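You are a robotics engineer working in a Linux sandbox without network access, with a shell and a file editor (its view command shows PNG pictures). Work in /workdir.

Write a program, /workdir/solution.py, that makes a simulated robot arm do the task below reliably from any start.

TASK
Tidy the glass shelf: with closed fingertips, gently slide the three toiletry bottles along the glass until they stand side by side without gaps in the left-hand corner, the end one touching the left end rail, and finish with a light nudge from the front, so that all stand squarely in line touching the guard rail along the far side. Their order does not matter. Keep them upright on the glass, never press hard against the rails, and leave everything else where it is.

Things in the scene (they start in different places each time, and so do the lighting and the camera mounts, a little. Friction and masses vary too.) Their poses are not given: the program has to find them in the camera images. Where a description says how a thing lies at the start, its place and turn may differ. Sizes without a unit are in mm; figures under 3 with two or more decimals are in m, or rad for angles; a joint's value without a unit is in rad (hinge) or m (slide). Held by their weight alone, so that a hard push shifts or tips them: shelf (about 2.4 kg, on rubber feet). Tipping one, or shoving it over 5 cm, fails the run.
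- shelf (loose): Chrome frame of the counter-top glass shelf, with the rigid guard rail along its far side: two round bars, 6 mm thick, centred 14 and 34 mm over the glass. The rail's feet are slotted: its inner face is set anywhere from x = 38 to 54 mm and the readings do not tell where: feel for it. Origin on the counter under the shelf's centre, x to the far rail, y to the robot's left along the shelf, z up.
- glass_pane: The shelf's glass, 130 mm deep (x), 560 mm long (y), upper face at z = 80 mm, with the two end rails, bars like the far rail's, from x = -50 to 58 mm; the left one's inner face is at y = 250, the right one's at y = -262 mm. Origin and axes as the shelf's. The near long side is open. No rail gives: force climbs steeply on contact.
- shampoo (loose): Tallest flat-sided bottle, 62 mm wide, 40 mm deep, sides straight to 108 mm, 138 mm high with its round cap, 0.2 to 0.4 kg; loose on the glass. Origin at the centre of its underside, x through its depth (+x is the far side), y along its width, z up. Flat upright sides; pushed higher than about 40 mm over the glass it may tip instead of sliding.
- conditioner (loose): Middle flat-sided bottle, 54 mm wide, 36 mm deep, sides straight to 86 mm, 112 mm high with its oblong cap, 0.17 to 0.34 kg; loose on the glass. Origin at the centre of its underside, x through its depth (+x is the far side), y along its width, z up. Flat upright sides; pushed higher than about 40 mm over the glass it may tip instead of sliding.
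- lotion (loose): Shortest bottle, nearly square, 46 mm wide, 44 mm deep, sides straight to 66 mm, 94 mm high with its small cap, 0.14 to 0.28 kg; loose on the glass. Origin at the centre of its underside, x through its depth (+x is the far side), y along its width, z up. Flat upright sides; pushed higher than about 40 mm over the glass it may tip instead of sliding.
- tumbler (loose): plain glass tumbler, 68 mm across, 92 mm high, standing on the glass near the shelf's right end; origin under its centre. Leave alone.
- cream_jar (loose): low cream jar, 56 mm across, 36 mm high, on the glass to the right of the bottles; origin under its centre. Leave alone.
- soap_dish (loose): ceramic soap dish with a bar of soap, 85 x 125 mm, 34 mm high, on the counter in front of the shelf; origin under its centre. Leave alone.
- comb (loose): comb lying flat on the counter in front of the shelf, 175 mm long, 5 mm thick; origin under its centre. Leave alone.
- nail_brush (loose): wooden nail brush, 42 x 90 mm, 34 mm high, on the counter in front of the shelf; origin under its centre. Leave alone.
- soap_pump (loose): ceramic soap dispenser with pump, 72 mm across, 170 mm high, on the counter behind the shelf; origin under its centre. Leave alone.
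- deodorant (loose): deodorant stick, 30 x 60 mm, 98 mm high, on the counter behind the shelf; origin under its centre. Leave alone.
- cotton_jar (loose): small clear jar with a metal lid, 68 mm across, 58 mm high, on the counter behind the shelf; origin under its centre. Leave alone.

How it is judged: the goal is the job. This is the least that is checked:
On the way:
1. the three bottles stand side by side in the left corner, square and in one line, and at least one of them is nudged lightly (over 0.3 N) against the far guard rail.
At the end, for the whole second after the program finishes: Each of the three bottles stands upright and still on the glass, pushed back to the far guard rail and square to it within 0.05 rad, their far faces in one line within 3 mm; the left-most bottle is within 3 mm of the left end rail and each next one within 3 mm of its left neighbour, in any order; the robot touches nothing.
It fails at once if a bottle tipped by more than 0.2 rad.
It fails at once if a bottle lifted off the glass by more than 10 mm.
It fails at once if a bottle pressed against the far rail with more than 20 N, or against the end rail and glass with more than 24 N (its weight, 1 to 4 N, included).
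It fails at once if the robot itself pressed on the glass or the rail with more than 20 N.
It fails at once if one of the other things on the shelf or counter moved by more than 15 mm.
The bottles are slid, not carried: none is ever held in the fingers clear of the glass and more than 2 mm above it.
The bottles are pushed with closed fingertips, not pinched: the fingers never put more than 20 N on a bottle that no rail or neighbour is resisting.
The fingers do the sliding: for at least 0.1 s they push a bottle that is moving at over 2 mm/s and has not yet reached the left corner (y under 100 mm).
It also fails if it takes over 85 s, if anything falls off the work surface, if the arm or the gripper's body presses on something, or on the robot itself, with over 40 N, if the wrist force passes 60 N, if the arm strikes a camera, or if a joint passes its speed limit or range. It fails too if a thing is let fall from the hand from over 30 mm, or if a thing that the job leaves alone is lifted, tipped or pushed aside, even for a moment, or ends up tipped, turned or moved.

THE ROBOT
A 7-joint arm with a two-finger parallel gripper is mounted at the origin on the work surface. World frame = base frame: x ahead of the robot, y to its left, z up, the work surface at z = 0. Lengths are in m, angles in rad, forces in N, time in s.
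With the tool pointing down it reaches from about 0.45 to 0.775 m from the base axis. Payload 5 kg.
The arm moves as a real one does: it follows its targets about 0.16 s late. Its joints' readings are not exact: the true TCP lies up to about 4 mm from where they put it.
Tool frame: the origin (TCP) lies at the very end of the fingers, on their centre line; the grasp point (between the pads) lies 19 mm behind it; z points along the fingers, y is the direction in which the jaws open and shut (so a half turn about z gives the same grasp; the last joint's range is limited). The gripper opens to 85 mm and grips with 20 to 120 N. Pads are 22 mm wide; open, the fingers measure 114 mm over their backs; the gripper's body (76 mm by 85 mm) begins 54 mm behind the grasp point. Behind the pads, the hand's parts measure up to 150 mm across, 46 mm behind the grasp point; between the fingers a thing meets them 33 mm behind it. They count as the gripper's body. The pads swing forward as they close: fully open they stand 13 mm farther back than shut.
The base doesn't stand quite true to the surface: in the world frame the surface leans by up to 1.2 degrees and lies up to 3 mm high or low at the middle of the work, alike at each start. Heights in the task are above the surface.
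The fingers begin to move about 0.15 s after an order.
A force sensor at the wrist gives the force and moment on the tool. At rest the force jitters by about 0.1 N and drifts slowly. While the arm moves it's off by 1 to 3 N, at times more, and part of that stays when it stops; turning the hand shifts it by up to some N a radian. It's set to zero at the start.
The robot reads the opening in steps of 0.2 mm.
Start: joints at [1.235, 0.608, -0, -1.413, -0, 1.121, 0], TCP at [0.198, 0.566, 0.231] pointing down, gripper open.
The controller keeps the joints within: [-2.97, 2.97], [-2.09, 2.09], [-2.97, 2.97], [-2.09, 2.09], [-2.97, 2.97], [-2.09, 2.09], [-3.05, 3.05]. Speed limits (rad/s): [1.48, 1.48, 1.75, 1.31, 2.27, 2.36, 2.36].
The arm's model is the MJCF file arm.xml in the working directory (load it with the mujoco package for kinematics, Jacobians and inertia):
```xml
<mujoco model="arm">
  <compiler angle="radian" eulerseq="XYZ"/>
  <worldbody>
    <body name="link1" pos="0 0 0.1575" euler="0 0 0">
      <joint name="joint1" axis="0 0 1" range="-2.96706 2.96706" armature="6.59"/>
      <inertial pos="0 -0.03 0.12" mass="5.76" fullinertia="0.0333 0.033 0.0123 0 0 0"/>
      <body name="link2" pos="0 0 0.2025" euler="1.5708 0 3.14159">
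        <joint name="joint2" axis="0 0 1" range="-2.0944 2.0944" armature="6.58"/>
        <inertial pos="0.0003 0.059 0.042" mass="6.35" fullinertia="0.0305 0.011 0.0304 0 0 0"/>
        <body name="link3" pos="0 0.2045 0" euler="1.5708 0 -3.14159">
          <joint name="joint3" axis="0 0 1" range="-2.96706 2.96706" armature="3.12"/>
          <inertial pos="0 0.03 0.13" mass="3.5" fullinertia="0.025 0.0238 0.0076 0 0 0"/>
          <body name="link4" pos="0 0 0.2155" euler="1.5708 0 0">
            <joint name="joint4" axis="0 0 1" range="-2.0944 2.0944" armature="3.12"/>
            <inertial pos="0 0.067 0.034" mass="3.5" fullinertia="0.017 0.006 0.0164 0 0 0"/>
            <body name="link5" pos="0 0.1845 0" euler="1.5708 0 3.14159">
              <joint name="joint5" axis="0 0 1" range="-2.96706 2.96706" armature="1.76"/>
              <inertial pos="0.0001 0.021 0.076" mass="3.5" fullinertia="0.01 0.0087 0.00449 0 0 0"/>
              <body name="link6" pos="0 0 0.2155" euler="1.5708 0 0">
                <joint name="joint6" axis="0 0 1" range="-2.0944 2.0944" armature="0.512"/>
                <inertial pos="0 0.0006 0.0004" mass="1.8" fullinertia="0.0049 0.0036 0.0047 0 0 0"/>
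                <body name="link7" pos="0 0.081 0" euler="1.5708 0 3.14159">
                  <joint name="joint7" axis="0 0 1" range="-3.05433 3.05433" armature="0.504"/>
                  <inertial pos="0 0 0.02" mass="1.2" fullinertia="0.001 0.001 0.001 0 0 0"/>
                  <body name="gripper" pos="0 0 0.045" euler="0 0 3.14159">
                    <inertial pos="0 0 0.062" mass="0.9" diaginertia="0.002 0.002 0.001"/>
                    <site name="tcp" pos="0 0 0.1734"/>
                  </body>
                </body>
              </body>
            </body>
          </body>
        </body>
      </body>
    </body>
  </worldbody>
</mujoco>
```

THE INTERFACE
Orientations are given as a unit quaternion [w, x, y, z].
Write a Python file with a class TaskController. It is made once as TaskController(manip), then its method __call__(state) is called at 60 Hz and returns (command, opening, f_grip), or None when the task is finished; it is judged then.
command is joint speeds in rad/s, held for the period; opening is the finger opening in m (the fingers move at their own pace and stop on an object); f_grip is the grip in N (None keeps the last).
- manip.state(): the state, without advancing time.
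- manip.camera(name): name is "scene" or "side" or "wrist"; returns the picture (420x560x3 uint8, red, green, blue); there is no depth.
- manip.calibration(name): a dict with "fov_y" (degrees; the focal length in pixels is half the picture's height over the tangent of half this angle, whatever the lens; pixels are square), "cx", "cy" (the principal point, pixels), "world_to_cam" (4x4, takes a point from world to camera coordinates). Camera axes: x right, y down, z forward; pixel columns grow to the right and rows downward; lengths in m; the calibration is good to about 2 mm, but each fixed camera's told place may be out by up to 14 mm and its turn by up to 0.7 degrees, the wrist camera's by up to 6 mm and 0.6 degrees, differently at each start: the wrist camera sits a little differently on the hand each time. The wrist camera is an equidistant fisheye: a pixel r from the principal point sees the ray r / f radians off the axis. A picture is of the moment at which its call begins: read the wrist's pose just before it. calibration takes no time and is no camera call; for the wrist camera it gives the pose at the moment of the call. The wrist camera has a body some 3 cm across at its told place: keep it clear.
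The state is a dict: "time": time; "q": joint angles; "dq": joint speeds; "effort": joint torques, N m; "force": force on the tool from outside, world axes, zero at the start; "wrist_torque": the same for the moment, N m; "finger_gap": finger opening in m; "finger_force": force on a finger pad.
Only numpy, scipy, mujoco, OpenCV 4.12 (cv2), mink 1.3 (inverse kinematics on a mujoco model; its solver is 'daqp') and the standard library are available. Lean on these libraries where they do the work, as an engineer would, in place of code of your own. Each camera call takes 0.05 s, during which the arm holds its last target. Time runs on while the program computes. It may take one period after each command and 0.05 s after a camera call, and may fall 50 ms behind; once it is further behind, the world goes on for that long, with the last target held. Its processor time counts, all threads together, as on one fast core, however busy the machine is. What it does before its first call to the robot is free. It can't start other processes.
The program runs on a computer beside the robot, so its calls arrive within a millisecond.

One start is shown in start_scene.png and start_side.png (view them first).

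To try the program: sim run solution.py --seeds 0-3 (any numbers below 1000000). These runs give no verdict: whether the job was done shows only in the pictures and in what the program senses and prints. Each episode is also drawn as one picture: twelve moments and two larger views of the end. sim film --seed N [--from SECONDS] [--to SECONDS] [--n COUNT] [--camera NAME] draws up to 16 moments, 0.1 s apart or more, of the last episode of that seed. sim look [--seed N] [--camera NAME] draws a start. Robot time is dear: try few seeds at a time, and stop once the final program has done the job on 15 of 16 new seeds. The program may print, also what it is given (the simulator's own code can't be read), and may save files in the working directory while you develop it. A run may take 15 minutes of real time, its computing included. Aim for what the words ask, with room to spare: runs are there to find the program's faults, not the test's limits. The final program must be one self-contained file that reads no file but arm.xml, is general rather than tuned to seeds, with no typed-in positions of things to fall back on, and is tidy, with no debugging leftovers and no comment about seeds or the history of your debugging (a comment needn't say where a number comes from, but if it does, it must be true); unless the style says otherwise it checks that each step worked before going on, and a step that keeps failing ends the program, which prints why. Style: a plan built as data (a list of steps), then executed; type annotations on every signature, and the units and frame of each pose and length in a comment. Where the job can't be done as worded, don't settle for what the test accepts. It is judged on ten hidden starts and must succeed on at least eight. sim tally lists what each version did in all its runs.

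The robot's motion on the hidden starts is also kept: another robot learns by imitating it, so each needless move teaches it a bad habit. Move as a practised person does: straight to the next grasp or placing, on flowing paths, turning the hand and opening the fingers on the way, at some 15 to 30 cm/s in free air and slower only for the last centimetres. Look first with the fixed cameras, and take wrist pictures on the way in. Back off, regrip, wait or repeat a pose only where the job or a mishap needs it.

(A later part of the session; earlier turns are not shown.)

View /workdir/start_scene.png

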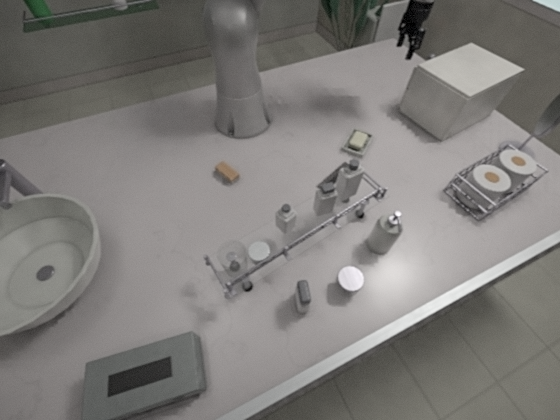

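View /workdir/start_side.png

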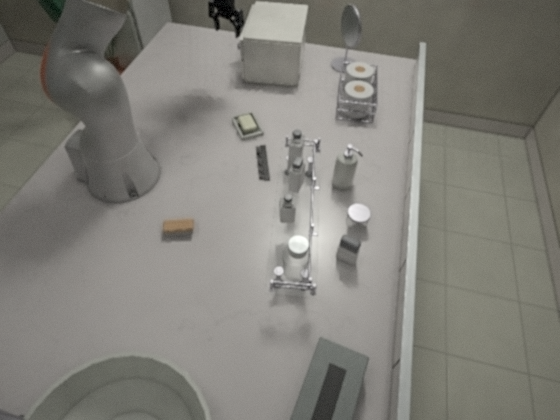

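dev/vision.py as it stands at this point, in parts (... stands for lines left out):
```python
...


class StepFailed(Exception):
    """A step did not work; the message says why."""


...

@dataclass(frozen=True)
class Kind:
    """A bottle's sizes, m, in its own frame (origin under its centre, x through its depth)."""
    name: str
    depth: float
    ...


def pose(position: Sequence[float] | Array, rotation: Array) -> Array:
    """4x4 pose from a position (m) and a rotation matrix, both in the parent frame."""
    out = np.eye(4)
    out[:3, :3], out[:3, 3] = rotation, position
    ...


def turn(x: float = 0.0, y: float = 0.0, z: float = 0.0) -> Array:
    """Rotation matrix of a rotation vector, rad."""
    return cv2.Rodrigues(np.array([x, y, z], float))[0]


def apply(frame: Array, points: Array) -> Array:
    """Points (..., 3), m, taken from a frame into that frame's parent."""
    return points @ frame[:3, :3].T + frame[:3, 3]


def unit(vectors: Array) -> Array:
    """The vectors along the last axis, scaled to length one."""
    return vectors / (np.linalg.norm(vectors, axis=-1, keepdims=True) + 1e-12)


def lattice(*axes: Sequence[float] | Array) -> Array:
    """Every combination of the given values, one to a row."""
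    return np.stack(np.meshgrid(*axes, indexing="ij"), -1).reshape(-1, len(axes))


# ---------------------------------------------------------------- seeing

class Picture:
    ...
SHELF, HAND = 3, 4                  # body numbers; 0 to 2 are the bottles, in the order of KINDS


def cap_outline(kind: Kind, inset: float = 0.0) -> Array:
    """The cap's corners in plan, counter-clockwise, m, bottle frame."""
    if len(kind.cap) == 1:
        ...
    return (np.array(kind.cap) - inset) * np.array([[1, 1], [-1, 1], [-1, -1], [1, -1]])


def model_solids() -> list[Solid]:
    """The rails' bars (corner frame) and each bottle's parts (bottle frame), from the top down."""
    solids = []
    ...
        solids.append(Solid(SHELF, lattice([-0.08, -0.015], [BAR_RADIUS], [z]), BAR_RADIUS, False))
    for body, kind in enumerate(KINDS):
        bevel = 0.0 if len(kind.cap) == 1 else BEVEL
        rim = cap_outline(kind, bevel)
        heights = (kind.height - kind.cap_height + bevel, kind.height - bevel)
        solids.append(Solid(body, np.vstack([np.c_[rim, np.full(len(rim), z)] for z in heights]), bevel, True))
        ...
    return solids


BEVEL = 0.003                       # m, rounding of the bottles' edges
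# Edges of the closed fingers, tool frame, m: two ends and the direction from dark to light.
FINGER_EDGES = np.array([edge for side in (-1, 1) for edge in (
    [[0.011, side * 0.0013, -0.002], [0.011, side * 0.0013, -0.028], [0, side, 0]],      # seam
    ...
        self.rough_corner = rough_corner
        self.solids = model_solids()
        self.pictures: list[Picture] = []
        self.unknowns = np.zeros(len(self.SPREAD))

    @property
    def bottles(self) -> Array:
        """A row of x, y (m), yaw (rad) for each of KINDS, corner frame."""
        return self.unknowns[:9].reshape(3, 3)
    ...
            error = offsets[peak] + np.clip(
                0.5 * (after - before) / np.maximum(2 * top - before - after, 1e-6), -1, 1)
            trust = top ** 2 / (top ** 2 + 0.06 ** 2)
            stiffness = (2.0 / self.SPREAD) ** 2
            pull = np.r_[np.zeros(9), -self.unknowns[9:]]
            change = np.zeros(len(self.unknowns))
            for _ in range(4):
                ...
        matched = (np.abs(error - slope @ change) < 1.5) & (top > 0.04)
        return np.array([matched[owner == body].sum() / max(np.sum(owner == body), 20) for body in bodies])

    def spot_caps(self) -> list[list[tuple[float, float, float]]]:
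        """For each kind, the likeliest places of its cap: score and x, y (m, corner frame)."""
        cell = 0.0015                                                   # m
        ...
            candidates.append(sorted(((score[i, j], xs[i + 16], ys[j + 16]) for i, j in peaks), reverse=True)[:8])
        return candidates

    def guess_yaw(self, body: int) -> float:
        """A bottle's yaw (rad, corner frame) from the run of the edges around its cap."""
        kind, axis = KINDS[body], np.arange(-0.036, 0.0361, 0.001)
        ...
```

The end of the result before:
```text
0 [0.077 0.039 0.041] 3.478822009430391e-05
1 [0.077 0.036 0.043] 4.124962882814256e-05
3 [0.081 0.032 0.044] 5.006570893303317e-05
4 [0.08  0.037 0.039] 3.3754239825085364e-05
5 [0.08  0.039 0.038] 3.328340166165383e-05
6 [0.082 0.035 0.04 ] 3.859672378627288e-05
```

```bash
cd /workdir; cat > solution.py <<'E'
"""Tidy the glass shelf: slide three bottles into its far left corner with closed fingertips.

The fixed cameras give the shelf's rough pose, and wrist pictures on the way in give the rails and
the bottles. The plan is then a list of pushes, each ended by feel: every bottle back to the far
rail, which guides the row as it is slid into the corner, and a last light nudge from the front.
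A wrist picture on the way out checks the result.

Frames (lengths in m, angles in rad, forces in N):
  world   the robot's base frame.
  corner  origin on the glass where the inner faces of the far rail and the left end rail meet;
          x to the far side, y to the left, z up. The bottles stand at x < 0, y < 0.
  tool    origin at the TCP, z along the fingers, y the way the jaws open.
A hand pose is six numbers in the corner frame: x, y, z of the nose (the fingertips' pushing
edge), then tilt (the wrist leans to the front), roll (it leans to the right) and spin (about
the fingers). With all three at zero the fingers point down and the nose faces the far rail.
"""
from __future__ import annotations

import itertools
from collections import deque
from collections.abc import Callable, Generator, Iterator, Sequence
from dataclasses import dataclass
from functools import cache
from typing import Any

import cv2
import mink
import mujoco
import numpy as np
from scipy.ndimage import gaussian_filter1d
from scipy.spatial.transform import Rotation

cv2.setNumThreads(1)
Array = np.ndarray
Motion = Iterator[Array]            # joint speeds, rad/s, one for each control period


class StepFailed(Exception):
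    """A step did not work; the message says why."""


# ---------------------------------------------------------------- the things

@dataclass(frozen=True)
class Kind:
    """A bottle's sizes, m, in its own frame (origin under its centre, x through its depth)."""
    name: str
    depth: float
    width: float
    straight: float                 # height of the straight sides
    height: float                   # height with the cap
    cap: tuple[float, ...]          # radius of a round cap, or half depth and half width
    cap_height: float
    shoulder: tuple[float, ...]     # half depth, half width and top of the step under the cap


KINDS = (Kind("shampoo", 0.040, 0.062, 0.108, 0.138, (0.014,), 0.016, (0.015, 0.023, 0.117)),
         Kind("conditioner", 0.036, 0.054, 0.086, 0.112, (0.012, 0.017), 0.016, (0.014, 0.021, 0.094)),
         Kind("lotion", 0.044, 0.046, 0.066, 0.094, (0.011,), 0.012, (0.016, 0.017, 0.075)))
BEVEL = 0.003                       # m, rounding of the bottles' edges
JAR_RADIUS, JAR_HEIGHT = 0.028, 0.036   # m
TUMBLER_HEIGHT = 0.092              # m
GLASS_HEIGHT = 0.080                # m over the counter
BAR_RADIUS = 0.003                  # m
BAR_HEIGHTS = (0.014, 0.034)        # m over the glass
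RAIL_SPAN = 0.512                   # m between the end rails


def pose(position: Sequence[float] | Array, rotation: Array) -> Array:
    """4x4 pose from a position (m) and a rotation matrix, both in the parent frame."""
    out = np.eye(4)
    out[:3, :3], out[:3, 3] = rotation, position
    return out


def turn(x: float = 0.0, y: float = 0.0, z: float = 0.0) -> Array:
    """Rotation matrix of a rotation vector, rad."""
    return cv2.Rodrigues(np.array([x, y, z], float))[0]


def apply(frame: Array, points: Array) -> Array:
    """Points (..., 3), m, taken from a frame into that frame's parent."""
    return points @ frame[:3, :3].T + frame[:3, 3]


def unit(vectors: Array) -> Array:
    """The vectors along the last axis, scaled to length one."""
    return vectors / (np.linalg.norm(vectors, axis=-1, keepdims=True) + 1e-12)


def lattice(*axes: Sequence[float] | Array) -> Array:
    """Every combination of the given values, one to a row."""
    return np.stack(np.meshgrid(*axes, indexing="ij"), -1).reshape(-1, len(axes))


def span(half: float, step: float) -> Array:
    """Evenly stepped values from -half to half."""
    return np.arange(-half, half + step / 2, step)


def row_places(bottles: Array) -> Array:
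    """Where the bottles stand when tidy, in their present order; rows of x, y (m), yaw, corner frame."""
    places, edge = np.zeros((3, 3)), 0.0
    for n in np.argsort(-bottles[:, 1]):
        places[n, :2] = -KINDS[n].depth / 2, edge - KINDS[n].width / 2
        edge -= KINDS[n].width
    return places


#VISION

# ---------------------------------------------------------------- planning

NOSE = np.array([0.011, 0.0, 0.0])              # m, tool frame
WRIST = np.array([0.0, 0.0, -0.2994])           # m, tool frame: centre of the wrist joints
SHOULDER = np.array([0.0, 0.0, 0.36])           # m, world frame
REACH = (0.421, 0.80)                           # m from shoulder to wrist, inside the elbow's range
DOWN = np.diag([1.0, -1.0, -1.0])
FORWARD, LEFTWARD = np.eye(6)[:2]               # directions of pushing, as changes of hand pose
PUSH_HEIGHTS = (0.024, 0.030)                   # m over the glass, between the rails' bars
EASY_TILT, EASY_ROLL = 0.32, 0.35               # rad, the lean used when nothing forbids it
STANDOFF = 0.007                                # m from a bottle at which a push begins


def hand_spheres() -> tuple[Array, Array]:
    """Centres (m, tool frame) and radii (m) of spheres that outline the closed hand, with margin."""
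    quarter = 1e-3 * np.array([                 # x, y and distance behind the TCP
        [11, 7, 0], [7.5, 13, 6], [11, 13, 22], [17.5, 16, 42], [13.5, 32, 48], [13.5, 42, 61],
        [13.5, 52, 74], [13.5, 61, 87], [19.5, 20, 62], [21, 22, 85], [15, 42, 105], [29, 18, 107],
        [35, 14, 128], [20, 33, 128], [35, 14, 155], [20, 33, 155], [48, 20, 190], [20, 48, 190]])
    points = np.vstack([quarter * [x, y, -1] for x in (-1, 1) for y in (-1, 1)])
    camera, camera_radius = [0.065, -0.025, -0.141], 0.022
    return np.vstack([points, camera]), np.r_[np.minimum(-0.06 * points[:, 2], 0.006), camera_radius]


HAND_POINTS, HAND_RADII = hand_spheres()
TIP_POINTS = HAND_POINTS[HAND_POINTS[:, 2] > -0.01]     # m, tool frame


def attitude(hands: Array) -> Array:
    """Rotation matrices, tool frame to corner frame, of hand poses."""
    return Rotation.from_euler("XYZ", hands[..., [4, 3, 5]] * [1, -1, -1]).as_matrix() @ DOWN


def hand_of(tool: Array) -> Array:
    """The hand pose of a 4x4 tool pose given in the corner frame, m."""
    roll, tilt, spin = Rotation.from_matrix(tool[:3, :3] @ DOWN).as_euler("XYZ") * [1, -1, -1]
    return np.r_[apply(tool, NOSE), tilt, roll, spin]


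def rounded(waypoints: Sequence[Array], blend: float) -> Array:
    """Closely spaced hand poses through the waypoints, with corners cut by up to blend, m."""
    points = [waypoints[0]]
    for point in waypoints[1:-1]:
        if min(np.linalg.norm((point - other)[:3]) for other in (points[-1], waypoints[-1])) > 0.002:
            points.append(point)
    points.append(waypoints[-1])
    share, pieces = np.linspace(0, 1, 13)[:, None], [points[0][None]]
    for before, corner, after in zip(points, points[1:], points[2:]):
        enter, leave = (corner + (other - corner) * min(0.49, blend / np.linalg.norm((other - corner)[:3]))
                        for other in (before, after))
        pieces.append((1 - share) ** 2 * enter + 2 * share * (1 - share) * corner + share ** 2 * leave)
    return np.vstack([*pieces, points[-1]])


def effort(path: Array) -> Array:
    """Running length of a path, m, with turning counted as the travel it gives the hand."""
    steps = np.diff(path, axis=0) * [1, 1, 1, 0.22, 0.22, 0.16]
    return np.r_[0.0, np.cumsum(np.linalg.norm(steps, axis=1))]


def resample(path: Array, spacing: float) -> Array:
    """The same path with poses about spacing (m) apart."""
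    length = effort(path)
    stations = np.linspace(0, length[-1], int(length[-1] / spacing) + 2)
    return np.array([np.interp(stations, length, column) for column in path.T]).T


@dataclass(frozen=True)
class Push:
    """One step of the plan: come in along a path, then push until a rail is felt."""
    name: str
    approach: Array                 # hand poses, corner frame, ending where the stroke begins
    stop: Array                     # hand pose, corner frame, at which the rail is expected
    direction: Array                # FORWARD or LEFTWARD
    speed: float                    # m/s during the stroke
    force: float                    # N, the rise that means the rail is reached


@dataclass(frozen=True)
class Withdraw:
    """The plan's last step: leave along a path and check the row from above."""
    name: str
    path: Array                     # hand poses, corner frame


@dataclass(frozen=True)
class Stroke:
    """One way of making a push."""
    name: str
    start: Array                    # hand pose, corner frame
    stop: Array                     # hand pose, corner frame
    direction: Array
    speed: float                    # m/s
    force: float                    # N
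    before: Array                   # the bottles' x, y (m), yaw before it, corner frame
    cost: float


class Planner:
    """Picks the order of the pushes, the hand's lean for each and the paths between them.

    The hand must lean away from the bottle it pushes. Close to the base the elbow cannot fold
    enough for that, so the wrist has to swing out to one side, clear of everything else.
    """

    def __init__(self, corner: Array, bottles: Array, jar: Array) -> None:
        """corner: pose in the world frame; bottles: rows of x, y, yaw; jar: x, y; corner frame, m."""
        self.shoulder = apply(np.linalg.inv(corner), SHOULDER)
        self.bottles = bottles
        beyond = jar[1] - JAR_RADIUS
        self.fixtures = [                                               # as in boxes()
            [-0.045, -0.25, 0.0, 0.075, 0.28, 0.0],                     # glass
            [0.006, -0.25, 0.0, 0.006, 0.26, 0.042],                    # far rail
            [-0.045, 0.004, 0.0, 0.063, 0.005, 0.042],                  # left end rail
            [*jar, 0.0, JAR_RADIUS, JAR_RADIUS, JAR_HEIGHT + 0.002],
            [-0.05, beyond - 0.05, 0.0, 0.065, 0.05, TUMBLER_HEIGHT]]   # room for the tumbler

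    def boxes(self, bottles: Array) -> Array:
        """Obstacles as rows of x, y, yaw, half depth, half width, top; corner frame, m."""
        return np.float32(self.fixtures + [
            [*place, *size] for kind, place in zip(KINDS, bottles)
            for size in ((kind.depth / 2, kind.width / 2, kind.straight), kind.shoulder,
                         (kind.cap[0], kind.cap[-1], kind.height))])

    def intrusion(self, hands: Array, bottles: Array) -> Array:
        """How far, m, the hand's outline enters an obstacle at each pose; negative when clear."""
        points = np.float32(hands[:, :3, None] + attitude(hands) @ (HAND_POINTS - NOSE).T)
        x, y, yaw, depth, width, top = self.boxes(bottles).T[:, :, None, None]
        dx, dy, cos, sin = points[:, 0] - x, points[:, 1] - y, np.cos(yaw), np.sin(yaw)
        a, b, c = np.abs(dx * cos + dy * sin) - depth, np.abs(dy * cos - dx * sin) - width, points[:, 2] - top
        outside = np.sqrt(np.maximum(a, 0) ** 2 + np.maximum(b, 0) ** 2 + np.maximum(c, 0) ** 2)
        distance = outside + np.minimum(np.maximum(np.maximum(a, b), c), 0)
        return (HAND_RADII - distance.min(axis=0)).max(axis=1)

    def stretch(self, hands: Array) -> Array:
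        """Distance from shoulder to wrist, m, at each hand pose."""
        return np.linalg.norm(hands[:, :3] + attitude(hands) @ (WRIST - NOSE) - self.shoulder, axis=1)

    def within_reach(self, path: Array) -> Array:
        """The path with the hand tilted less wherever the wrist would come too near the shoulder."""
        path = path.copy()
        for _ in range(3):
            path[:, 3] -= np.maximum(REACH[0] - self.stretch(path), 0) / 0.24
        return path

    def cheapest(self, hands: Array, costs: Array, bottles: Array, direction: Array,
                 room: float) -> tuple[Array, float] | None:
        """The best of some hand poses that is in reach, also room (m) before it, and its cost."""
        usable = (self.stretch(hands - room * direction) > REACH[0]) & (self.stretch(hands) < REACH[1])
        order, best = np.flatnonzero(usable)[np.argsort(costs[usable])], None
        for chunk in np.split(order, range(64, len(order), 64)):
            if not len(chunk) or (best and best[1] <= costs[chunk[0]]):
                break
            depth = np.maximum(self.intrusion(hands[chunk], bottles), 0)
            total = np.where(depth < 0.004, costs[chunk] + 500 * depth, np.inf)
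            if total.min() < (best[1] if best else np.inf):
                best = hands[chunk[total.argmin()]], float(total.min())
        return best

    def front_poses(self, x: float, y: float, side: int, spins: Sequence[float]) -> tuple[Array, Array]:
        """Hand poses that touch a front face at x, y (m, corner frame) leaning to one side, and costs."""
        hands = lattice([x], [y], PUSH_HEIGHTS, np.arange(0.16, 0.61, 0.02),
                        side * np.arange(0.0, 1.27, 0.07), spins)
        hands[:, 0] -= (attitude(hands)[:, 0] @ (TIP_POINTS - NOSE).T).max(axis=1)
        return hands, (12 * (hands[:, 3] - EASY_TILT) ** 2 + (hands[:, 4] - EASY_ROLL) ** 2
                       + 0.5 * hands[:, 4] ** 4 + np.abs(hands[:, 5]) + 20 * (hands[:, 2] - PUSH_HEIGHTS[0]))

    def pushed(self, done: frozenset[int]) -> Array:
        """The bottles' x, y (m), yaw, corner frame, once those given stand at the far rail."""
        bottles = self.bottles.copy()
        for n in done:
            bottles[n, [0, 2]] = -KINDS[n].depth / 2, 0.0
        return bottles

    def push_back(self, n: int, done: frozenset[int]) -> list[Stroke]:
        """Ways to push a bottle to the far rail; the flat nose squares it on the way."""
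        kind, (x, y, yaw), ways = KINDS[n], self.bottles[n], []
        before, after = self.pushed(done), self.pushed(done | {n})
        face = x - kind.depth / 2 / np.cos(yaw) - 0.007 * abs(np.tan(yaw))
        for side in (1, -1):
            hands, costs = self.front_poses(face - STANDOFF, y, side, [0.0])
            start = self.cheapest(hands, costs, before, FORWARD, 0.003)
            if start:
                hands, costs = self.front_poses(-kind.depth, y, side, [0.0])
                costs = 0.3 * costs + 3 * np.linalg.norm((hands - start[0])[:, 2:] * [10, 1, 1, 1], axis=1)
                stop = self.cheapest(hands, costs, after, FORWARD, 0.012)
                if stop:
                    ways.append(Stroke(f"push the {kind.name} back to the far rail", start[0], stop[0],
                                       FORWARD, 0.06, 3.0, before, start[1] + stop[1]))
        return ways

    def slide(self) -> list[Stroke]:
        """The push on the right-most bottle that slides the row along the far rail."""
        before = self.pushed(frozenset(range(3)))
        n = int(before[:, 1].argmin())
        lean = [-KINDS[n].depth / 2 - 0.002, 0.0, 0.026, 0.0, 0.30, -np.pi / 2]
        start = lean + (before[n, 1] - KINDS[n].width / 2 - STANDOFF) * LEFTWARD
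        stop = lean - sum(kind.width for kind in KINDS) * LEFTWARD
        return [Stroke("slide the row into the corner", start, stop, LEFTWARD, 0.08, 5.0, before, 0.0)]

    def nudge(self, n: int) -> list[Stroke]:
        """Ways to nudge a bottle of the finished row against the far rail."""
        row, ways = row_places(self.bottles), []
        for side in (1, -1):
            hands, costs = self.front_poses(-KINDS[n].depth, row[n, 1], side, (-0.4, 0.0, 0.4))
            stop = self.cheapest(hands, costs, row, FORWARD, STANDOFF + 0.005)
            if stop:
                ways.append(Stroke(f"nudge the {KINDS[n].name}", stop[0] - STANDOFF * FORWARD, stop[0],
                                   FORWARD, 0.03, 3.5, row, stop[1]))
        return ways

    def transit(self, start: Array, away: Array, goal: Array, bottles: Array) -> Array:
        """The shortest clear path between two hand poses, by way of the shelf's open front.

        away: the change of hand pose that first takes the nose off what it touches.
        """
        fronts = bottles[:, 0] - [kind.depth / 2 + kind.width / 2 * abs(np.sin(yaw))
                                  for kind, yaw in zip(KINDS, bottles[:, 2])]
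        passed = np.abs(bottles[:, 1] - (start[1] + goal[1]) / 2) < abs(start[1] - goal[1]) / 2 + 0.04
        front = min([*fronts[passed], goal[0] + STANDOFF]) - 0.011
        clear, options = start + away, []
        for back, lift, (early, late), blend in itertools.product(
                (0.0, 0.012, 0.03), (0.0, 0.04, 0.09, 0.15),
                ((0.1, 0.95), (0.0, 0.6), (0.5, 1.0), (0.0, 1.0)), (0.04, 0.012)):
            leave, arrive = (np.r_[front - back, end[1:3], start[3:] + share * (goal - start)[3:]]
                             for end, share in ((clear, early), (goal, late)))
            over = [np.r_[end[:2], max(end[2], PUSH_HEIGHTS[0] + lift), end[3:]] for end in (leave, arrive)]
            low_start, low_goal = (end[2] < 0.1 for end in (start, goal))
            waypoints = ([start] + [clear, leave, over[0]] * int(low_start)
                         + [over[1], arrive] * int(low_goal) + [goal])
            options.append((effort(np.array(waypoints))[-1] + 0.03 * (blend < 0.02), waypoints, blend))
        allowed = max(0.0, *self.intrusion(np.array([start, goal]), bottles))
        best_cost, best = np.inf, None
        for length, waypoints, blend in sorted(options, key=lambda option: option[0]):
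            if length >= best_cost:
                break
            path = rounded(waypoints, blend)
            probes = self.within_reach(resample(path, 0.008))
            from_ends = np.minimum(*(np.linalg.norm((probes - end)[:, :3], axis=1) for end in (start, goal)))
            depth = self.intrusion(probes, bottles)
            cost = length + 100 * max(0.0, (depth + np.minimum(0.15 * from_ends, 0.004)).max() - allowed - 5e-4)
            if depth.max() < 0.004 and cost < best_cost:
                best_cost, best = cost, path
        if best is None:
            raise StepFailed("there is no clear path for the hand")
        return self.within_reach(resample(best, 0.001))

    def strokes(self, hand: Array) -> list[Stroke]:
        """The cheapest series of strokes from a hand pose."""
        def travel(a: Array, b: Array) -> float:
            return 3 * abs(a[1] - b[1]) + abs(a[4] - b[4])

        push_back, right_to_left = cache(self.push_back), [int(n) for n in np.argsort(self.bottles[:, 1])]
        at_rail = frozenset(n for n, (x, _, yaw) in enumerate(self.bottles)
                            if x + KINDS[n].depth / 2 > -0.005 and abs(yaw) < 0.1)
        ending = [self.slide()] + [self.nudge(n) for n in right_to_left]
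        best_cost, best = np.inf, None
        for order in itertools.permutations(set(range(3)) - at_rail):
            opening = [push_back(n, at_rail | frozenset(order[:k])) for k, n in enumerate(order)]
            for series in itertools.product(*opening, *ending):
                ends = [hand] + [stroke.stop for stroke in series]
                cost = sum(stroke.cost + travel(end, stroke.start) for end, stroke in zip(ends, series))
                if cost < best_cost:
                    best_cost, best = cost, series
        if best is None:
            raise StepFailed("the arm cannot reach a bottle's front without fouling something")
        return list(best)

    def plan(self, hand: Array) -> list[Push | Withdraw]:
        """All the steps, starting from a hand pose above the shelf."""
        steps: list[Push | Withdraw] = []
        away = np.zeros(6)
        for stroke in self.strokes(hand):
            approach = self.transit(hand, away, stroke.start, stroke.before)
            steps.append(Push(stroke.name, approach, stroke.stop, stroke.direction, stroke.speed, stroke.force))
            hand, away = stroke.stop, -0.008 * LEFTWARD * (stroke.direction @ LEFTWARD)
        steps.append(Withdraw("withdraw and check the row",
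                              self.transit(hand, away, CHECK_VIEW, row_places(self.bottles))))
        return steps


# ---------------------------------------------------------------- moving

PERIOD = 1 / 60                     # s
SPEED_LIMITS = np.array([1.48, 1.48, 1.75, 1.31, 2.27, 2.36, 2.36])     # rad/s
LEAD = 0.10                         # s by which the targets run ahead, to offset the arm's lag
FREE_SPEED, CREEP_SPEED = 0.28, 0.008   # m/s
ACCELERATION = 0.7                  # m/s^2
CREEP_FROM, OVERRUN = 0.004, 0.008  # m before and after a rail's expected place that are felt over
BUMP_FORCE = 9.0                    # N, more than sliding the bottles takes
GRIP = 40.0                         # N
# Hand poses, corner frame: the pass along the shelf on the way in, and the view on the way out.
SURVEY_PASS = (np.array([-0.125, 0.07, 0.21, 0.08, -0.05, 0.0]),
               np.array([-0.105, -0.26, 0.20, 0.08, 0.05, 0.0]))
SURVEY_STATIONS = (0.0, -0.085, -0.17, -0.245)      # m, y of the nose at each picture
CHECK_VIEW = np.array([-0.085, -0.09, 0.165, 0.10, 0.0, 0.0])
ATTEMPTS = 3


class Arm:
    """Turns tool poses into joint speeds."""

    def __init__(self, joints: Array, model: mujoco.MjModel) -> None:
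        """joints: the present joint angles, rad."""
        self.wanted = mink.Configuration(model, joints)
        self.measured = mink.Configuration(model, joints)
        self.target, self.rate = joints.copy(), np.zeros(7)     # rad as sent; rad/s of wanted
        self.tool_task = mink.FrameTask("tcp", "site", position_cost=1.0, orientation_cost=0.3)
        self.elbow_task = mink.PostureTask(model, [1e-3, 1e-3, 1e-2, 1e-3, 1e-3, 1e-3, 1e-3], gain=0.05)
        self.limits = [mink.ConfigurationLimit(model, min_distance_from_limits=0.015)]

    def tool(self, joints: Array) -> Array:
        """TCP pose (world frame, m) at some joint angles, rad."""
        self.measured.update(joints)
        return self.measured.get_transform_frame_to_world("tcp", "site").as_matrix()

    def track(self, tool: Array) -> Motion:
        """Step to a nearby TCP pose (world frame, m), in more than one period if the joints need it."""
        start = self.wanted.q
        self.tool_task.set_target(mink.SE3.from_matrix(tool))
        self.elbow_task.set_target(start * [1, 1, 0, 1, 1, 1, 1])
        self.wanted.integrate_inplace(mink.solve_ik(
            self.wanted, [self.tool_task, self.elbow_task], PERIOD, "daqp", 1e-6, limits=self.limits), PERIOD)
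        change = self.wanted.q - start
        periods = int(np.max(np.abs(change) / (0.8 * SPEED_LIMITS * PERIOD))) + 1
        for k in range(1, periods + 1):
            self.rate += 0.5 * (change / (periods * PERIOD) - self.rate)
            yield self.send(start + change * k / periods + LEAD * self.rate)

    def hold(self, periods: int) -> Motion:
        """Stay at the last pose."""
        self.rate[:] = 0.0
        for _ in range(periods):
            yield self.send(self.wanted.q)

    def send(self, joints: Array) -> Array:
        """The joint speeds that bring the controller's target to these angles, rad."""
        lowest, highest = self.wanted.model.jnt_range.T
        speeds = (np.clip(joints, lowest + 0.01, highest - 0.01) - self.target) / PERIOD
        speeds /= max(1.0, np.max(np.abs(speeds) / (0.85 * SPEED_LIMITS)))
        self.target += speeds * PERIOD
        return speeds


def timed(path: Array, caps: Array) -> Array:
    """One hand pose for each period along a path, from rest, under a speed cap (m/s) at each pose."""
    length = effort(path)
    steps = np.maximum(np.diff(length), 1e-9)
    heading = np.diff(path[:, :3], axis=0) / steps[:, None]
    bend = gaussian_filter1d(np.linalg.norm(np.diff(heading, axis=0), axis=1) / steps[1:], 2.0)
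    squared = np.minimum(caps ** 2, np.r_[CREEP_SPEED ** 2, 1.5 * ACCELERATION / (bend + 1e-6), np.inf])
    gain = 2 * ACCELERATION * length
    squared = np.minimum.accumulate(squared - gain) + gain
    speed = np.sqrt(np.minimum.accumulate((squared + gain)[::-1])[::-1] - gain)
    clock = np.r_[0.0, np.cumsum(2 * steps / (speed[1:] + speed[:-1]))]
    ticks = np.arange(PERIOD, clock[-1] + PERIOD, PERIOD)
    return gaussian_filter1d(np.array([np.interp(ticks, clock, column) for column in path.T]).T,
                             1.5, axis=0, mode="nearest")


class TaskController:
    """Surveys the shelf, plans the steps and carries them out, looking again if one fails."""

    def __init__(self, manip: Any) -> None:
        model = mujoco.MjModel.from_xml_path("arm.xml")
        self.manip = manip
        self.state: dict[str, Any] = manip.state()
        self.arm = Arm(self.state["q"], model)
        self.corner = np.eye(4)                         # pose of the corner frame, world frame, m
        self.forces: deque[Array] = deque(maxlen=30)    # N, world frame, the latest readings
        self.program = self.run()

    def __call__(self, state: dict[str, Any]) -> tuple[Array, float, float] | None:
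        self.state = state
        self.forces.append(state["force"])
        speeds = next(self.program, None)
        return None if speeds is None else (speeds, 0.0, GRIP)

    def run(self) -> Motion:
        """The whole job."""
        for attempt in range(ATTEMPTS):
            doing = "find the shelf and the bottles"
            try:
                survey = yield from self.look(first=attempt == 0)
                doing = "plan the pushes"
                for step in Planner(self.corner, survey.bottles.copy(), survey.jar).plan(self.hand()):
                    doing = step.name
                    yield from self.push(step) if isinstance(step, Push) else self.withdraw(step, survey)
                print("Done: the bottles stand in a row in the corner.")
                return
            except StepFailed as failure:
                print(f"Could not {doing}: {failure}.")
                yield from self.back_off()
        print(f"Giving up after {ATTEMPTS} attempts.")

    def hand(self, joints: Array | None = None) -> Array:
        """The hand pose (corner frame) at some joint angles, by default the ones last asked for."""
        tool = self.arm.tool(self.arm.wanted.q if joints is None else joints)
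        return hand_of(np.linalg.inv(self.corner) @ tool)

    def go(self, hand: Array) -> Motion:
        """One step to a nearby hand pose, corner frame."""
        rotation = attitude(hand)
        yield from self.arm.track(self.corner @ pose(hand[:3] - rotation @ NOSE, rotation))

    def force(self, newest: int, oldest: int) -> Array:
        """Mean force on the tool (N, corner frame) between so many periods ago."""
        return np.mean(list(reversed(self.forces))[newest:oldest] or [self.forces[0]], axis=0) @ self.corner[:3, :3]

    def picture(self, camera: str) -> Picture:
        """Take a picture."""
        tool = self.arm.tool(self.manip.state()["q"]) if camera == "wrist" else None
        calibration = self.manip.calibration(camera)
        return Picture(self.manip.camera(camera), calibration, tool)

    def travel(self, path: Array, watch: Callable[[], None] = lambda: None) -> Motion:
        """Follow a path of hand poses (corner frame) through free air, calling watch on the way."""
        for hand in timed(path, np.r_[np.full(len(path) - 1, FREE_SPEED), CREEP_SPEED]):
            yield from self.go(hand)
            if np.linalg.norm(self.force(0, 2) - self.force(10, 30)) > BUMP_FORCE:
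                raise StepFailed("the hand met something on its way")
            watch()
        yield from self.arm.hold(2)

    def look(self, first: bool) -> Generator[Array, None, Survey]:
        """Find the shelf with the fixed cameras, then survey it in one pass of the wrist camera."""
        if first or np.array_equal(self.corner, np.eye(4)):
            self.corner = find_shelf([self.picture("scene"), self.picture("side")])
        survey, stations = Survey(self.corner), list(SURVEY_STATIONS)
        arrived = False

        def watch() -> None:
            nonlocal arrived
            y = self.hand(self.state["q"])[1]
            arrived = arrived or y > SURVEY_STATIONS[0]
            if arrived and stations and y < stations[0]:
                stations.pop(0)
                survey.pictures.append(self.picture("wrist"))

        yield from self.travel(resample(rounded([self.hand(), *SURVEY_PASS], 0.08), 0.001), watch)
        survey.solve()
        self.corner = survey.corner()
        return survey

    def push(self, step: Push) -> Motion:
        """Flow from the approach into the stroke, creep the last of it and stop on feeling the rail."""
        start, along = step.approach[-1], step.direction
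        creep = step.stop - min(CREEP_FROM, (step.stop - start) @ along / 2) * along
        stroke = resample(np.array([start, creep, step.stop + OVERRUN * along]), 0.0005)
        path = np.vstack([step.approach, stroke[1:]])
        caps = np.r_[np.full(len(step.approach) - 1, FREE_SPEED),
                     np.where((stroke - creep) @ along < 0, step.speed, CREEP_SPEED)]
        stroking, level = False, None
        for hand in timed(path, caps):
            yield from self.go(hand)
            stroking = stroking or np.linalg.norm(hand - start) < 0.003
            pressing = -self.force(0, 2) @ along[:3]
            if level is None and stroking and (hand - creep) @ along >= 0:
                level = -self.force(0, 6) @ along[:3]
            if level is not None and pressing > level + step.force:
                break
            if np.linalg.norm(self.force(0, 2) - self.force(10, 30)) > BUMP_FORCE:
                raise StepFailed("the hand met something sooner than expected")
        else:
            raise StepFailed("no rail was felt where the pictures showed it")
        self.felt = (self.hand(self.state["q"]) - step.stop) @ along
        self.corner = self.corner @ pose(self.felt * along[:3], np.eye(3))
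        yield from self.go(step.stop)

    def withdraw(self, step: Withdraw, survey: Survey) -> Motion:
        """Leave the shelf and check in a wrist picture that the row is closed and square."""
        yield from self.travel(step.path)
        survey.revisit(self.picture("wrist"), row_places(survey.bottles))
        edge = 0.0                                      # m, y of the left neighbour, corner frame
        for n in np.argsort(-survey.bottles[:, 1]):
            kind, (x, y, yaw) = KINDS[n], survey.bottles[n]
            beside, behind = edge - y - kind.width / 2, -x - kind.depth / 2
            edge = y - kind.width / 2
            if max(beside, behind) > 0.003 or abs(yaw) > 0.05:
                raise StepFailed(f"the {kind.name} has {beside * 1e3:.1f} mm beside it and "
                                 f"{behind * 1e3:.1f} mm behind it, and is turned {yaw:.3f} rad")

    def back_off(self) -> Motion:
        """After a failed step, let go and rise clear of the shelf along its open front."""
        self.arm.wanted.update(self.state["q"])
        yield from self.arm.hold(2)
E
python - <<'E'
v=open('/workdir/dev/vision.py').read()
v=v[v.index('# ---------------------------------------------------------------- seeing'):]
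v=v.replace("BEVEL = 0.003                       # m, rounding of the bottles' edges\n","")
def rep(a,b,new):
    global v
    i=v.index(a);j=v.index(b,i) if b else len(v);v=v[:i]+new+v[j:]
rep('def cap_outline','def model_solids','''def rim_corners(size: Sequence[float], inset: float = 0.0) -> Array:
    """Corners in plan, counter-clockwise, m, of a circle (one radius) or an oblong (two half sizes)."""
    if len(size) == 1:
        angle = np.linspace(0, 2 * np.pi, 16, endpoint=False)
        return (size[0] - inset) * np.c_[np.cos(angle), np.sin(angle)]
    return (np.array(size) - inset) * np.array([[1, 1], [-1, 1], [-1, -1], [1, -1]])


''')
v=v.replace("cap_outline(kind, bevel)","rim_corners(kind.cap, bevel)")
v=v.replace("        self.unknowns = np.zeros(len(self.SPREAD))\n","""        self.unknowns = np.zeros(len(self.SPREAD))
        self.prior, self.spread = self.unknowns.copy(), self.SPREAD
        self.jar = np.zeros(2)                          # m, corner frame, once solved
""")
v=v.replace("(2.0 / self.SPREAD)","(2.0 / self.spread)").replace("-self.unknowns[9:]]","(self.prior - self.unknowns)[9:]]")
rep('    def spot_caps','    def guess_yaw','''    def spot_lids(self, size: Sequence[float], height: float, ys: tuple[float, float],
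                  dark: bool) -> list[tuple[float, float, float]]:
        """Likeliest places of a lid (size as for rim_corners, height over the glass, m) within a
        range of y: score and x, y (m, corner frame), best first."""
        cell = 0.0015                                                   # m
        pad = int(np.linalg.norm(size) / cell) + 2
        x, y = (np.arange(low - pad * cell, high + pad * cell, cell) for low, high in ((-0.105, -0.012), ys))
        plan = lattice(x, y, [height]).reshape(len(x), len(y), 3)
        rows, columns = np.indices(plan.shape[:2])
        votes = np.zeros((16, len(x), len(y)), np.float32)              # by direction to the light side
        views, shade = np.zeros((2, len(x), len(y)), np.float32)
        for picture, frame in zip(self.pictures, self.frames(self.unknowns)[:, SHELF]):
            pixels = picture.project(apply(frame, plan))
            top, inside = picture.sample(pixels), picture.covers(pixels)
            slope, angle = cv2.cartToPolar(*(cv2.Sobel(top, -1, *order) * inside for order in ((0, 1), (1, 0))))
            votes[np.rint(angle / (np.pi / 8)).astype(int) % 16, rows, columns] += slope / (slope + 0.4)
            shade += inside * np.tanh((cv2.blur(top, (33, 33)) - cv2.dilate(top, np.ones((7, 7)))) / 0.1)
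            views += inside
        votes = (votes + 0.7 * (np.roll(votes, 1, axis=0) + np.roll(votes, -1, axis=0))) / np.maximum(views, 2)
        votes += (0.3 if dark else 1.0) * np.roll(votes, 8, axis=0)
        rim = rim_corners(size)
        side = np.roll(rim, -1, axis=0) - rim
        share = np.linspace(0, 1, 32 // len(rim) + 2)[1:-1, None]
        points = (rim[:, None] + share * side[:, None]).reshape(-1, 2)
        facing = np.repeat(np.arctan2(-side[:, 0], side[:, 1]), len(share))
        score = np.zeros((len(x) - 2 * pad, len(y) - 2 * pad), np.float32)
        for yaw in ([0.0] if len(size) == 1 else span(0.4, 0.1)):
            shifts = np.rint(points @ turn(z=yaw)[:2, :2].T / cell).astype(int) + pad
            layers = np.rint((facing + yaw) / (np.pi / 8)).astype(int) % 16
            support = np.array([votes[k, i:i + score.shape[0], j:j + score.shape[1]]
                                for k, (i, j) in zip(layers, shifts)])
            # All four quarters of the rim must show.
            score = np.maximum(score, support.reshape(4, -1, *score.shape).mean(axis=1).prod(axis=0) ** 0.25)
        if dark:
            score *= 1 + 0.6 * (shade / np.maximum(views, 1))[pad:-pad, pad:-pad]
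        peaks = np.argwhere((score == cv2.dilate(score, np.ones((15, 15)))) & (score > 0.05))
        return sorted(((score[i, j], x[i + pad], y[j + pad]) for i, j in peaks), reverse=True)[:8]

''')
rep('    def solve',None,'''    def find_bottles(self) -> None:
        """Fit the whole model to the likeliest caps, dropping any cap whose bottle is not there."""
        candidates = [self.spot_lids(kind.cap, kind.height, (-0.36, -0.015), True) for kind in KINDS]
        start = self.unknowns.copy()
        for _ in range(6):
            apart = [trio for trio in itertools.product(*candidates)
                     if np.diff(sorted(spot[2] for spot in trio)).min() > 0.044]
            if not apart:
                break
            trio = max(apart, key=lambda spots: sum(spot[0] for spot in spots))
            self.unknowns[:] = start
            for body, spot in enumerate(trio):
                self.bottles[body, :2] = spot[1:]
                self.bottles[body, 2] = self.guess_yaw(body)
            matched = self.refine(range(5), [4, 3, 3])[:3]
            if matched.min() > 0.4:
                return
            candidates[matched.argmin()].remove(trio[matched.argmin()])
        raise StepFailed("the wrist pictures do not show all three bottles")

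    def solve(self) -> None:
        """Find the fingers, the rails, the bottles and the cream jar in the pictures."""
        self.vote(HAND, 24, [{15: span(0.008, 0.0004), 16: span(0.008, 0.0004)}])
        self.vote(SHELF, 50, [{9: span(0.03, 0.001), 14: span(0.04, 0.005)},
                              {10: span(0.03, 0.001), 11: span(0.01, 0.002)}])
        if self.refine([SHELF, HAND], [4, 3]).min() < 0.4:
            raise StepFailed("the wrist pictures do not show the rails and the fingertips")
        self.find_bottles()
        jars = self.spot_lids([JAR_RADIUS - 0.001], JAR_HEIGHT, (-RAIL_SPAN + 0.08, self.bottles[:, 1].min() - 0.07), False)
        if not jars:
            raise StepFailed("the wrist pictures do not show the cream jar")
        self.jar = np.array(jars[0][1:])

    def revisit(self, picture: Picture, expected: Array) -> None:
        """Refit to a new picture, the bottles being near the expected x, y (m), yaw, corner frame."""
        self.pictures, self.bottles[:] = [picture], expected
        self.prior, self.spread = self.unknowns.copy(), np.r_[self.SPREAD[:9], self.SPREAD[9:] / 10]
        if self.refine(range(5), [6, 4, 3, 3])[:3].min() < 0.3:
            raise StepFailed("a bottle is not in its place")
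''')
s=open('/workdir/solution.py').read().replace('#VISION\n',v+'\n');open('/workdir/solution.py','w').write(s)
E
cat > dev/pt.py <<'E'
import sys,time;sys.path.insert(0,'.')
from solution import *
import solution
np.set_printoptions(precision=2,suppress=True,linewidth=200)
model=mujoco.MjModel.from_xml_path('arm.xml')
def case(i,xr):
    r=np.random.default_rng(i);X=r.uniform(*xr);Y=r.uniform(-.25,.08);yaw=r.uniform(-.18,.18);rail=r.uniform(.038,.054)
    C=pose([X,Y,0],turn(z=yaw))@pose([rail,.25,.081],np.eye(3));B=np.zeros((3,3));o=r.permutation(3)
    for n,y in zip(o,[r.uniform(-.085,-.055),r.uniform(-.2,-.165),r.uniform(-.305,-.27)]): B[n]=r.uniform(-.03,-.005)-rail,y,r.uniform(-.27,.27)
    return C,B,(X,Y,yaw),o
def simulate(C,steps):
    A=Arm(np.array([1.235,.608,0,-1.413,0,1.121,0]),model);Q=[];err=0;slow=0
    h=hand_of(np.linalg.inv(C)@A.tool(A.wanted.q));paths=[resample(rounded([h,*SURVEY_PASS],.08),.001)]
    for s in steps: paths.append(np.vstack([s.approach,resample(np.array([s.approach[-1],s.stop]),.001)[1:]]) if isinstance(s,Push) else s.path)
    for p in paths:
        for h in timed(p,np.r_[np.full(len(p)-1,FREE_SPEED),.01]):
            R=attitude(h);T=C@pose(h[:3]-R@NOSE,R);n=len(list(A.track(T)));slow+=n-1;Q.append(A.wanted.q);err=max(err,np.linalg.norm((A.tool(Q[-1])-T)[:3,3]))
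    Q=np.array(Q);return f'err {err*1e3:.1f} slow {slow} T {len(Q)/60:.1f} qmax {np.abs(Q).max(0)} q6min {Q[:,5].min():.2f}'
if __name__=='__main__':
  for i in range(int(sys.argv[1])):
    C,B,d,o=case(i,(float(sys.argv[2]),float(sys.argv[3])));P=Planner(C,B,np.array([-.037,-.40]));t=time.time()
    try: S=P.plan(SURVEY_PASS[1])
    except StepFailed as e: print(i,np.array(d),o,'FAIL',e,[len(P.nudge(n)) for n in o]);continue
    t=time.time()-t
    print(i,np.array(d),o,f'{t:.2f}s',' '.join(f"{s.name.split()[2][0]}{np.degrees(s.approach[-1][3]):.0f}/{np.degrees(s.approach[-1][4]):.0f}{'^' if s.approach[:,2].max()>.04 else ''}" for s in S[:-1]),simulate(C,S) if len(sys.argv)>4 else '')
E
export OMP_NUM_THREADS=1; python dev/pt.py 6 .52 .69 1;  python dev/pt.py 40 .445 .51 1
```

```text
0 [ 0.63 -0.16 -0.17] [1 2 0] 0.53s s18/20^ c18/20 l18/20 r0/17 s18/20 l18/20 c18/12 err 0.1 slow 0 T 15.1 qmax [1.23 1.   0.01 1.91 0.92 1.17 2.04] q6min 0.39
1 [ 0.61  0.06 -0.13] [2 0 1] 0.50s s18/20^ l18/20 c18/20 r0/17 c18/20 s18/20 l18/20 err 0.1 slow 0 T 14.6 qmax [1.23 0.87 0.02 2.02 1.05 1.3  1.84] q6min 0.23
2 [ 0.56 -0.15  0.11] [0 2 1] 0.49s l17/-0^ s16/24 c18/20 r0/17 c18/20 l18/20 s18/20 err 0.1 slow 2 T 14.7 qmax [1.23 0.97 0.01 2.06 0.98 1.22 2.3 ] q6min 0.32
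3 [ 0.53 -0.17  0.11] [1 0 2] 0.48s s18/20^ c15/28 l18/20 r0/17 l18/20 s18/20 c18/24 err 0.1 slow 0 T 14.7 qmax [1.23 0.94 0.01 2.06 1.06 1.19 2.34] q6min 0.54
4 [ 0.68 -0.08  0.17] [0 1 2] 0.50s l18/20^ s18/20 c18/20 r0/17 l18/20 c18/12 s18/20 err 0.1 slow 0 T 14.6 qmax [1.23 1.15 0.01 1.8  0.82 1.35 2.13] q6min 0.52
5 [0.66 0.02 0.01] [2 0 1] 0.53s s18/20^ l18/20 c18/20 r0/17 c18/20 s18/20 l18/20 err 0.1 slow 0 T 14.6 qmax [1.23 1.   0.01 1.88 0.91 1.23 1.96] q6min 0.36
0 [ 0.49 -0.16 -0.17] [1 2 0] 0.56s s16/24^ l9/36 c9/4 r0/17 s13/-4 l13/0 c17/-0 err 0.1 slow 79 T 14.9 qmax [1.23 0.76 0.02 2.06 0.96 1.12 2.22] q6min 0.30
1 [ 0.48  0.06 -0.13] [2 0 1] 0.48s l18/-0^ s14/-8 c10/-32 r0/17 c17/8 s18/16 l18/20 err 0.2 slow 102 T 14.3 qmax [1.23 0.65 0.03 2.06 0.8  1.19 1.99] q6min 0.12
2 [ 0.46 -0.15  0.11] [0 2 1] 0.47s c18/20^ l16/32 s10/56 r0/17^ c15/32 l13/44 s14/56 err 10.0 slow 0 T 15.8 qmax [1.23 0.83 0.01 2.08 1.13 1.14 2.45] q6min 0.75
3 [ 0.45 -0.17  0.11] [1 0 2] 0.45s l18/20^ s15/32 c11/52 r0/17^ l15/32 s17/48 c17/60 err 12.7 slow 0 T 15.7 qmax [1.23 0.86 0.01 2.08 1.18 1.16 2.44] q6min 0.77
4 [ 0.51 -0.08  0.17] [0 1 2] 0.51s l18/20^ c16/28 s9/44 r0/17 l15/28 c18/44 s13/44 err 0.1 slow 0 T 14.6 qmax [1.23 0.78 0.   2.06 1.2  1.12 2.32] q6min 0.68
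5 [0.5  0.02 0.01] [2 0 1] 0.49s s11/-20^ l14/-8 c14/36 r0/17 c13/12 s16/8 l18/12 err 0.1 slow 20 T 14.6 qmax [1.23 0.7  0.01 2.06 0.98 1.12 2.14] q6min 0.18
6 [ 0.48 -0.14 -0.05] [0 2 1] 0.50s c17/24^ l11/40 s9/52 r0/17 c14/28 l9/24 s13/-4 err 0.2 slow 23 T 15.0 qmax [1.23 0.79 0.02 2.06 1.23 1.12 2.28] q6min 0.40
7 [0.49 0.05 0.1 ] [0 2 1] 0.52s s11/0^ c10/36 l9/52 r0/17 c13/0 l13/4 s16/8 err 0.2 slow 57 T 14.3 qmax [1.23 0.79 0.02 2.06 1.18 1.12 2.14] q6min 0.26
8 [ 0.47  0.08 -0.07] [2 0 1] 0.47s l15/0^ s14/-20 c10/-40 r0/17 c16/4 s17/12 l18/20 err 0.2 slow 119 T 14.4 qmax [1.23 0.66 0.05 2.06 0.86 1.17 2.03] q6min 0.10
9 [ 0.5  -0.16  0.04] [0 2 1] 0.50s c18/20^ l15/28 s9/44 r0/17 c18/20 l15/24 s13/0 err 0.2 slow 19 T 15.0 qmax [1.23 0.83 0.02 2.06 1.09 1.12 2.29] q6min 0.36
10 [ 0.51 -0.18  0.12] [1 0 2] 0.49s l18/20^ s18/20 c13/32 r0/17 l18/20 s18/32 c18/44 err 0.1 slow 0 T 14.6 qmax [1.23 0.86 0.   2.06 1.16 1.12 2.38] q6min 0.61
11 [ 0.45 -0.09  0.04] [0 2 1] 0.49s s9/-28^ c16/28^ l9/44 r0/17 c13/48 l11/-32^ s14/-24 err 4.8 slow 41 T 17.0 qmax [1.23 0.74 0.01 2.08 1.1  1.12 2.32] q6min 0.70
12 [ 0.46  0.06 -0.11] [2 1 0] 0.50s l17/0^ c14/-20 s10/-44 r0/17 s15/0 c18/-0 l18/-0 err 0.1 slow 115 T 14.4 qmax [1.23 0.69 0.02 2.06 0.9  1.16 2.06] q6min 0.37
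13 [0.5  0.03 0.11] [0 1 2] 0.49s s13/0^ l15/36 c10/36 r0/17 l13/0 c16/-0 s18/-0 err 0.1 slow 54 T 14.1 qmax [1.23 0.71 0.02 2.06 1.11 1.12 2.14] q6min 0.31
14 [ 0.5  -0.13  0.07] [1 2 0] 0.48s s18/20^ l16/32 c9/40 r0/17 s17/24 l14/28 c13/0 err 0.2 slow 21 T 14.9 qmax [1.23 0.82 0.02 2.06 1.07 1.12 2.3 ] q6min 0.37
15 [ 0.49  0.02 -0.06] [2 1 0] 0.49s l15/-4^ c13/-16 s11/44^ r0/17 s15/0 c18/-0 l18/-0 err 0.2 slow 64 T 14.7 qmax [1.23 0.69 0.02 2.06 1.04 1.13 2.11] q6min 0.34
16 [ 0.48 -0.11 -0.15] [1 0 2] 0.46s c13/-20^ s10/-32 l14/36 r0/17 l9/20 s13/4 c16/8 err 0.1 slow 62 T 14.9 qmax [1.23 0.7  0.02 2.06 0.94 1.12 2.17] q6min 0.26
17 [ 0.5  -0.2   0.02] [2 0 1] 0.51s c18/20^ s18/24 l11/32 r0/17 c18/20 s16/24 l13/28 err 0.1 slow 0 T 14.9 qmax [1.23 0.87 0.01 2.06 0.97 1.12 2.33] q6min 0.58
18 [ 0.47 -0.01 -0.08] [1 0 2] 0.46s c14/-8^ s10/-28 l9/40^ r0/17 l13/-12 s16/-4 c18/-0 err 0.1 slow 92 T 14.9 qmax [1.23 0.68 0.02 2.06 1.02 1.12 2.14] q6min 0.36
19 [ 0.47  0.06 -0.08] [0 1 2] 0.43s s17/0^ c13/-12 l9/-36 r0/17 l14/0 c18/-0 s18/-0 err 0.1 slow 105 T 13.9 qmax [1.23 0.63 0.02 2.06 0.84 1.15 2.04] q6min 0.36
20 [ 0.46 -0.1  -0.14] [2 0 1] 0.59s l13/-20^ c13/40^ s9/48 r0/17 c18/-28^ s13/-4 l15/0 err 0.1 slow 82 T 16.0 qmax [1.23 0.76 0.02 2.06 1.11 1.12 2.18] q6min 0.37
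21 [ 0.5  -0.05  0.08] [2 1 0] 0.78s l9/-8^ s17/20 c11/40 r0/17 s13/36 c13/-4 l13/0 err 0.2 slow 29 T 15.4 qmax [1.23 0.75 0.02 2.06 1.07 1.12 2.31] q6min 0.39
22 [ 0.47 -0.18 -0.15] [2 1 0] 0.51s s18/24^ c13/36 l9/-24 r0/17 s14/28 c13/0 l13/0 err 0.2 slow 137 T 15.7 qmax [1.23 0.77 0.02 2.06 1.   1.12 2.25] q6min 0.36
23 [ 0.49 -0.04 -0.13] [0 1 2] 0.50s s15/0^ c10/-20 l10/40 r0/17 l13/0 c18/-0 s18/-0 err 0.2 slow 83 T 14.6 qmax [1.23 0.7  0.02 2.06 1.   1.12 2.13] q6min 0.31
24 [ 0.47 -0.12  0.03] [0 1 2] 0.55s c10/36^ s10/60 l18/20 r0/17 l13/36 c17/-40^ s13/-20 err 0.2 slow 41 T 15.9 qmax [1.23 0.84 0.01 2.06 1.2  1.14 2.32] q6min 0.62
25 [ 0.46 -0.25 -0.1 ] [2 1 0] 0.52s s18/20^ c17/28 l11/44 r0/17 s17/24 c17/36 l10/32 err 0.1 slow 0 T 15.2 qmax [1.23 0.83 0.   2.06 1.1  1.12 2.35] q6min 0.64
26 [ 0.48 -0.17 -0.16] [0 2 1] 0.52s c18/20^ l14/40 s9/52 r0/17 c15/24 l11/20 s14/8 err 0.1 slow 5 T 15.2 qmax [1.23 0.8  0.01 2.06 1.26 1.12 2.25] q6min 0.33
27 [ 0.49 -0.15 -0.14] [0 2 1] 0.52s s9/-8^ c18/20 l11/32 r0/17 c15/24 l11/20 s15/8 err 0.1 slow 8 T 15.2 qmax [1.23 0.77 0.01 2.06 0.99 1.12 2.22] q6min 0.30
28 [0.5  0.04 0.1 ] [0 2 1] 0.54s s16/-4^ l13/-20 c11/32 r0/17 c14/4 l14/8 s16/12 err 0.2 slow 67 T 14.0 qmax [1.23 0.71 0.02 2.06 0.89 1.12 2.14] q6min 0.24
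29 [ 0.45 -0.08  0.01] [1 2 0] 0.60s c10/-40^ s16/32^ l11/52 r0/17 s14/56 l10/-24^ c13/-16 err 3.8 slow 48 T 17.3 qmax [1.23 0.81 0.01 2.08 1.18 1.12 2.33] q6min 0.60
30 [ 0.46 -0.11 -0.15] [2 1 0] 0.52s l13/-20^ c10/-44 s15/32 r0/17 s13/-16 c13/-4 l16/-4 err 0.1 slow 103 T 15.6 qmax [1.23 0.7  0.02 2.06 0.99 1.12 2.23] q6min 0.41
31 [ 0.5  -0.23  0.06] [0 2 1] 0.53s c18/20^ l18/20 s16/28 r0/17 c18/20 l17/20 s18/32 err 0.1 slow 0 T 14.9 qmax [1.23 0.94 0.01 2.06 1.09 1.21 2.39] q6min 0.59
32 [ 0.46 -0.06 -0.04] [1 2 0] 0.61s c11/-16^ l10/-44 s13/40^ r0/17 s18/-36 l11/-12 c14/-4 err 0.1 slow 80 T 15.9 qmax [1.23 0.71 0.01 2.07 1.02 1.12 2.23] q6min 0.44
33 [ 0.47 -0.06  0.15] [0 1 2] 0.64s l17/28^ c11/44 s10/64 r0/17^ l11/36 c15/-40^ s14/-24 err 0.2 slow 41 T 16.2 qmax [1.23 0.89 0.01 2.07 1.2  1.21 2.34] q6min 0.67
34 [ 0.45  0.04 -0.09] [2 1 0] 0.51s l17/-8^ c11/-20 s10/-44 r0/17^ s15/-8 c18/-0 l18/-0 err 0.6 slow 113 T 14.6 qmax [1.23 0.69 0.02 2.08 0.91 1.14 2.08] q6min 0.36
35 [ 0.47 -0.1   0.16] [0 1 2] 0.48s l17/20^ c14/36 s9/52 r0/17 l15/36 c23/60 s14/56 err 1.0 slow 0 T 14.8 qmax [1.23 0.88 0.01 2.08 1.28 1.15 2.37] q6min 0.68
36 [ 0.46 -0.12  0.14] [2 0 1] 0.52s c17/20^ s15/40 l9/60 r0/17^ c14/36 s13/48 l14/64 err 10.4 slow 0 T 15.8 qmax [1.23 0.89 0.01 2.08 1.2  1.2  2.41] q6min 0.70
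37 [ 0.49 -0.03 -0.16] [1 2 0] 0.53s c15/-4^ l14/-16 s11/44^ r0/17 s14/8 l16/12 c18/12 err 0.2 slow 47 T 15.3 qmax [1.23 0.71 0.02 2.06 1.02 1.13 2.14] q6min 0.19
38 [ 0.48 -0.17  0.08] [0 2 1] 0.68s c18/20^ l17/36 s11/44 r0/17 c16/24 l15/36 s17/52 err 0.1 slow 0 T 15.1 qmax [1.23 0.83 0.01 2.06 1.22 1.12 2.37] q6min 0.66
39 [ 0.48 -0.07 -0.13] [0 2 1] 0.69s s13/-12^ l9/-28 c11/40 r0/17 c13/-4 l15/-4 s18/-0 err 0.1 slow 93 T 14.5 qmax [1.23 0.71 0.02 2.06 0.97 1.12 2.15] q6min 0.33
```

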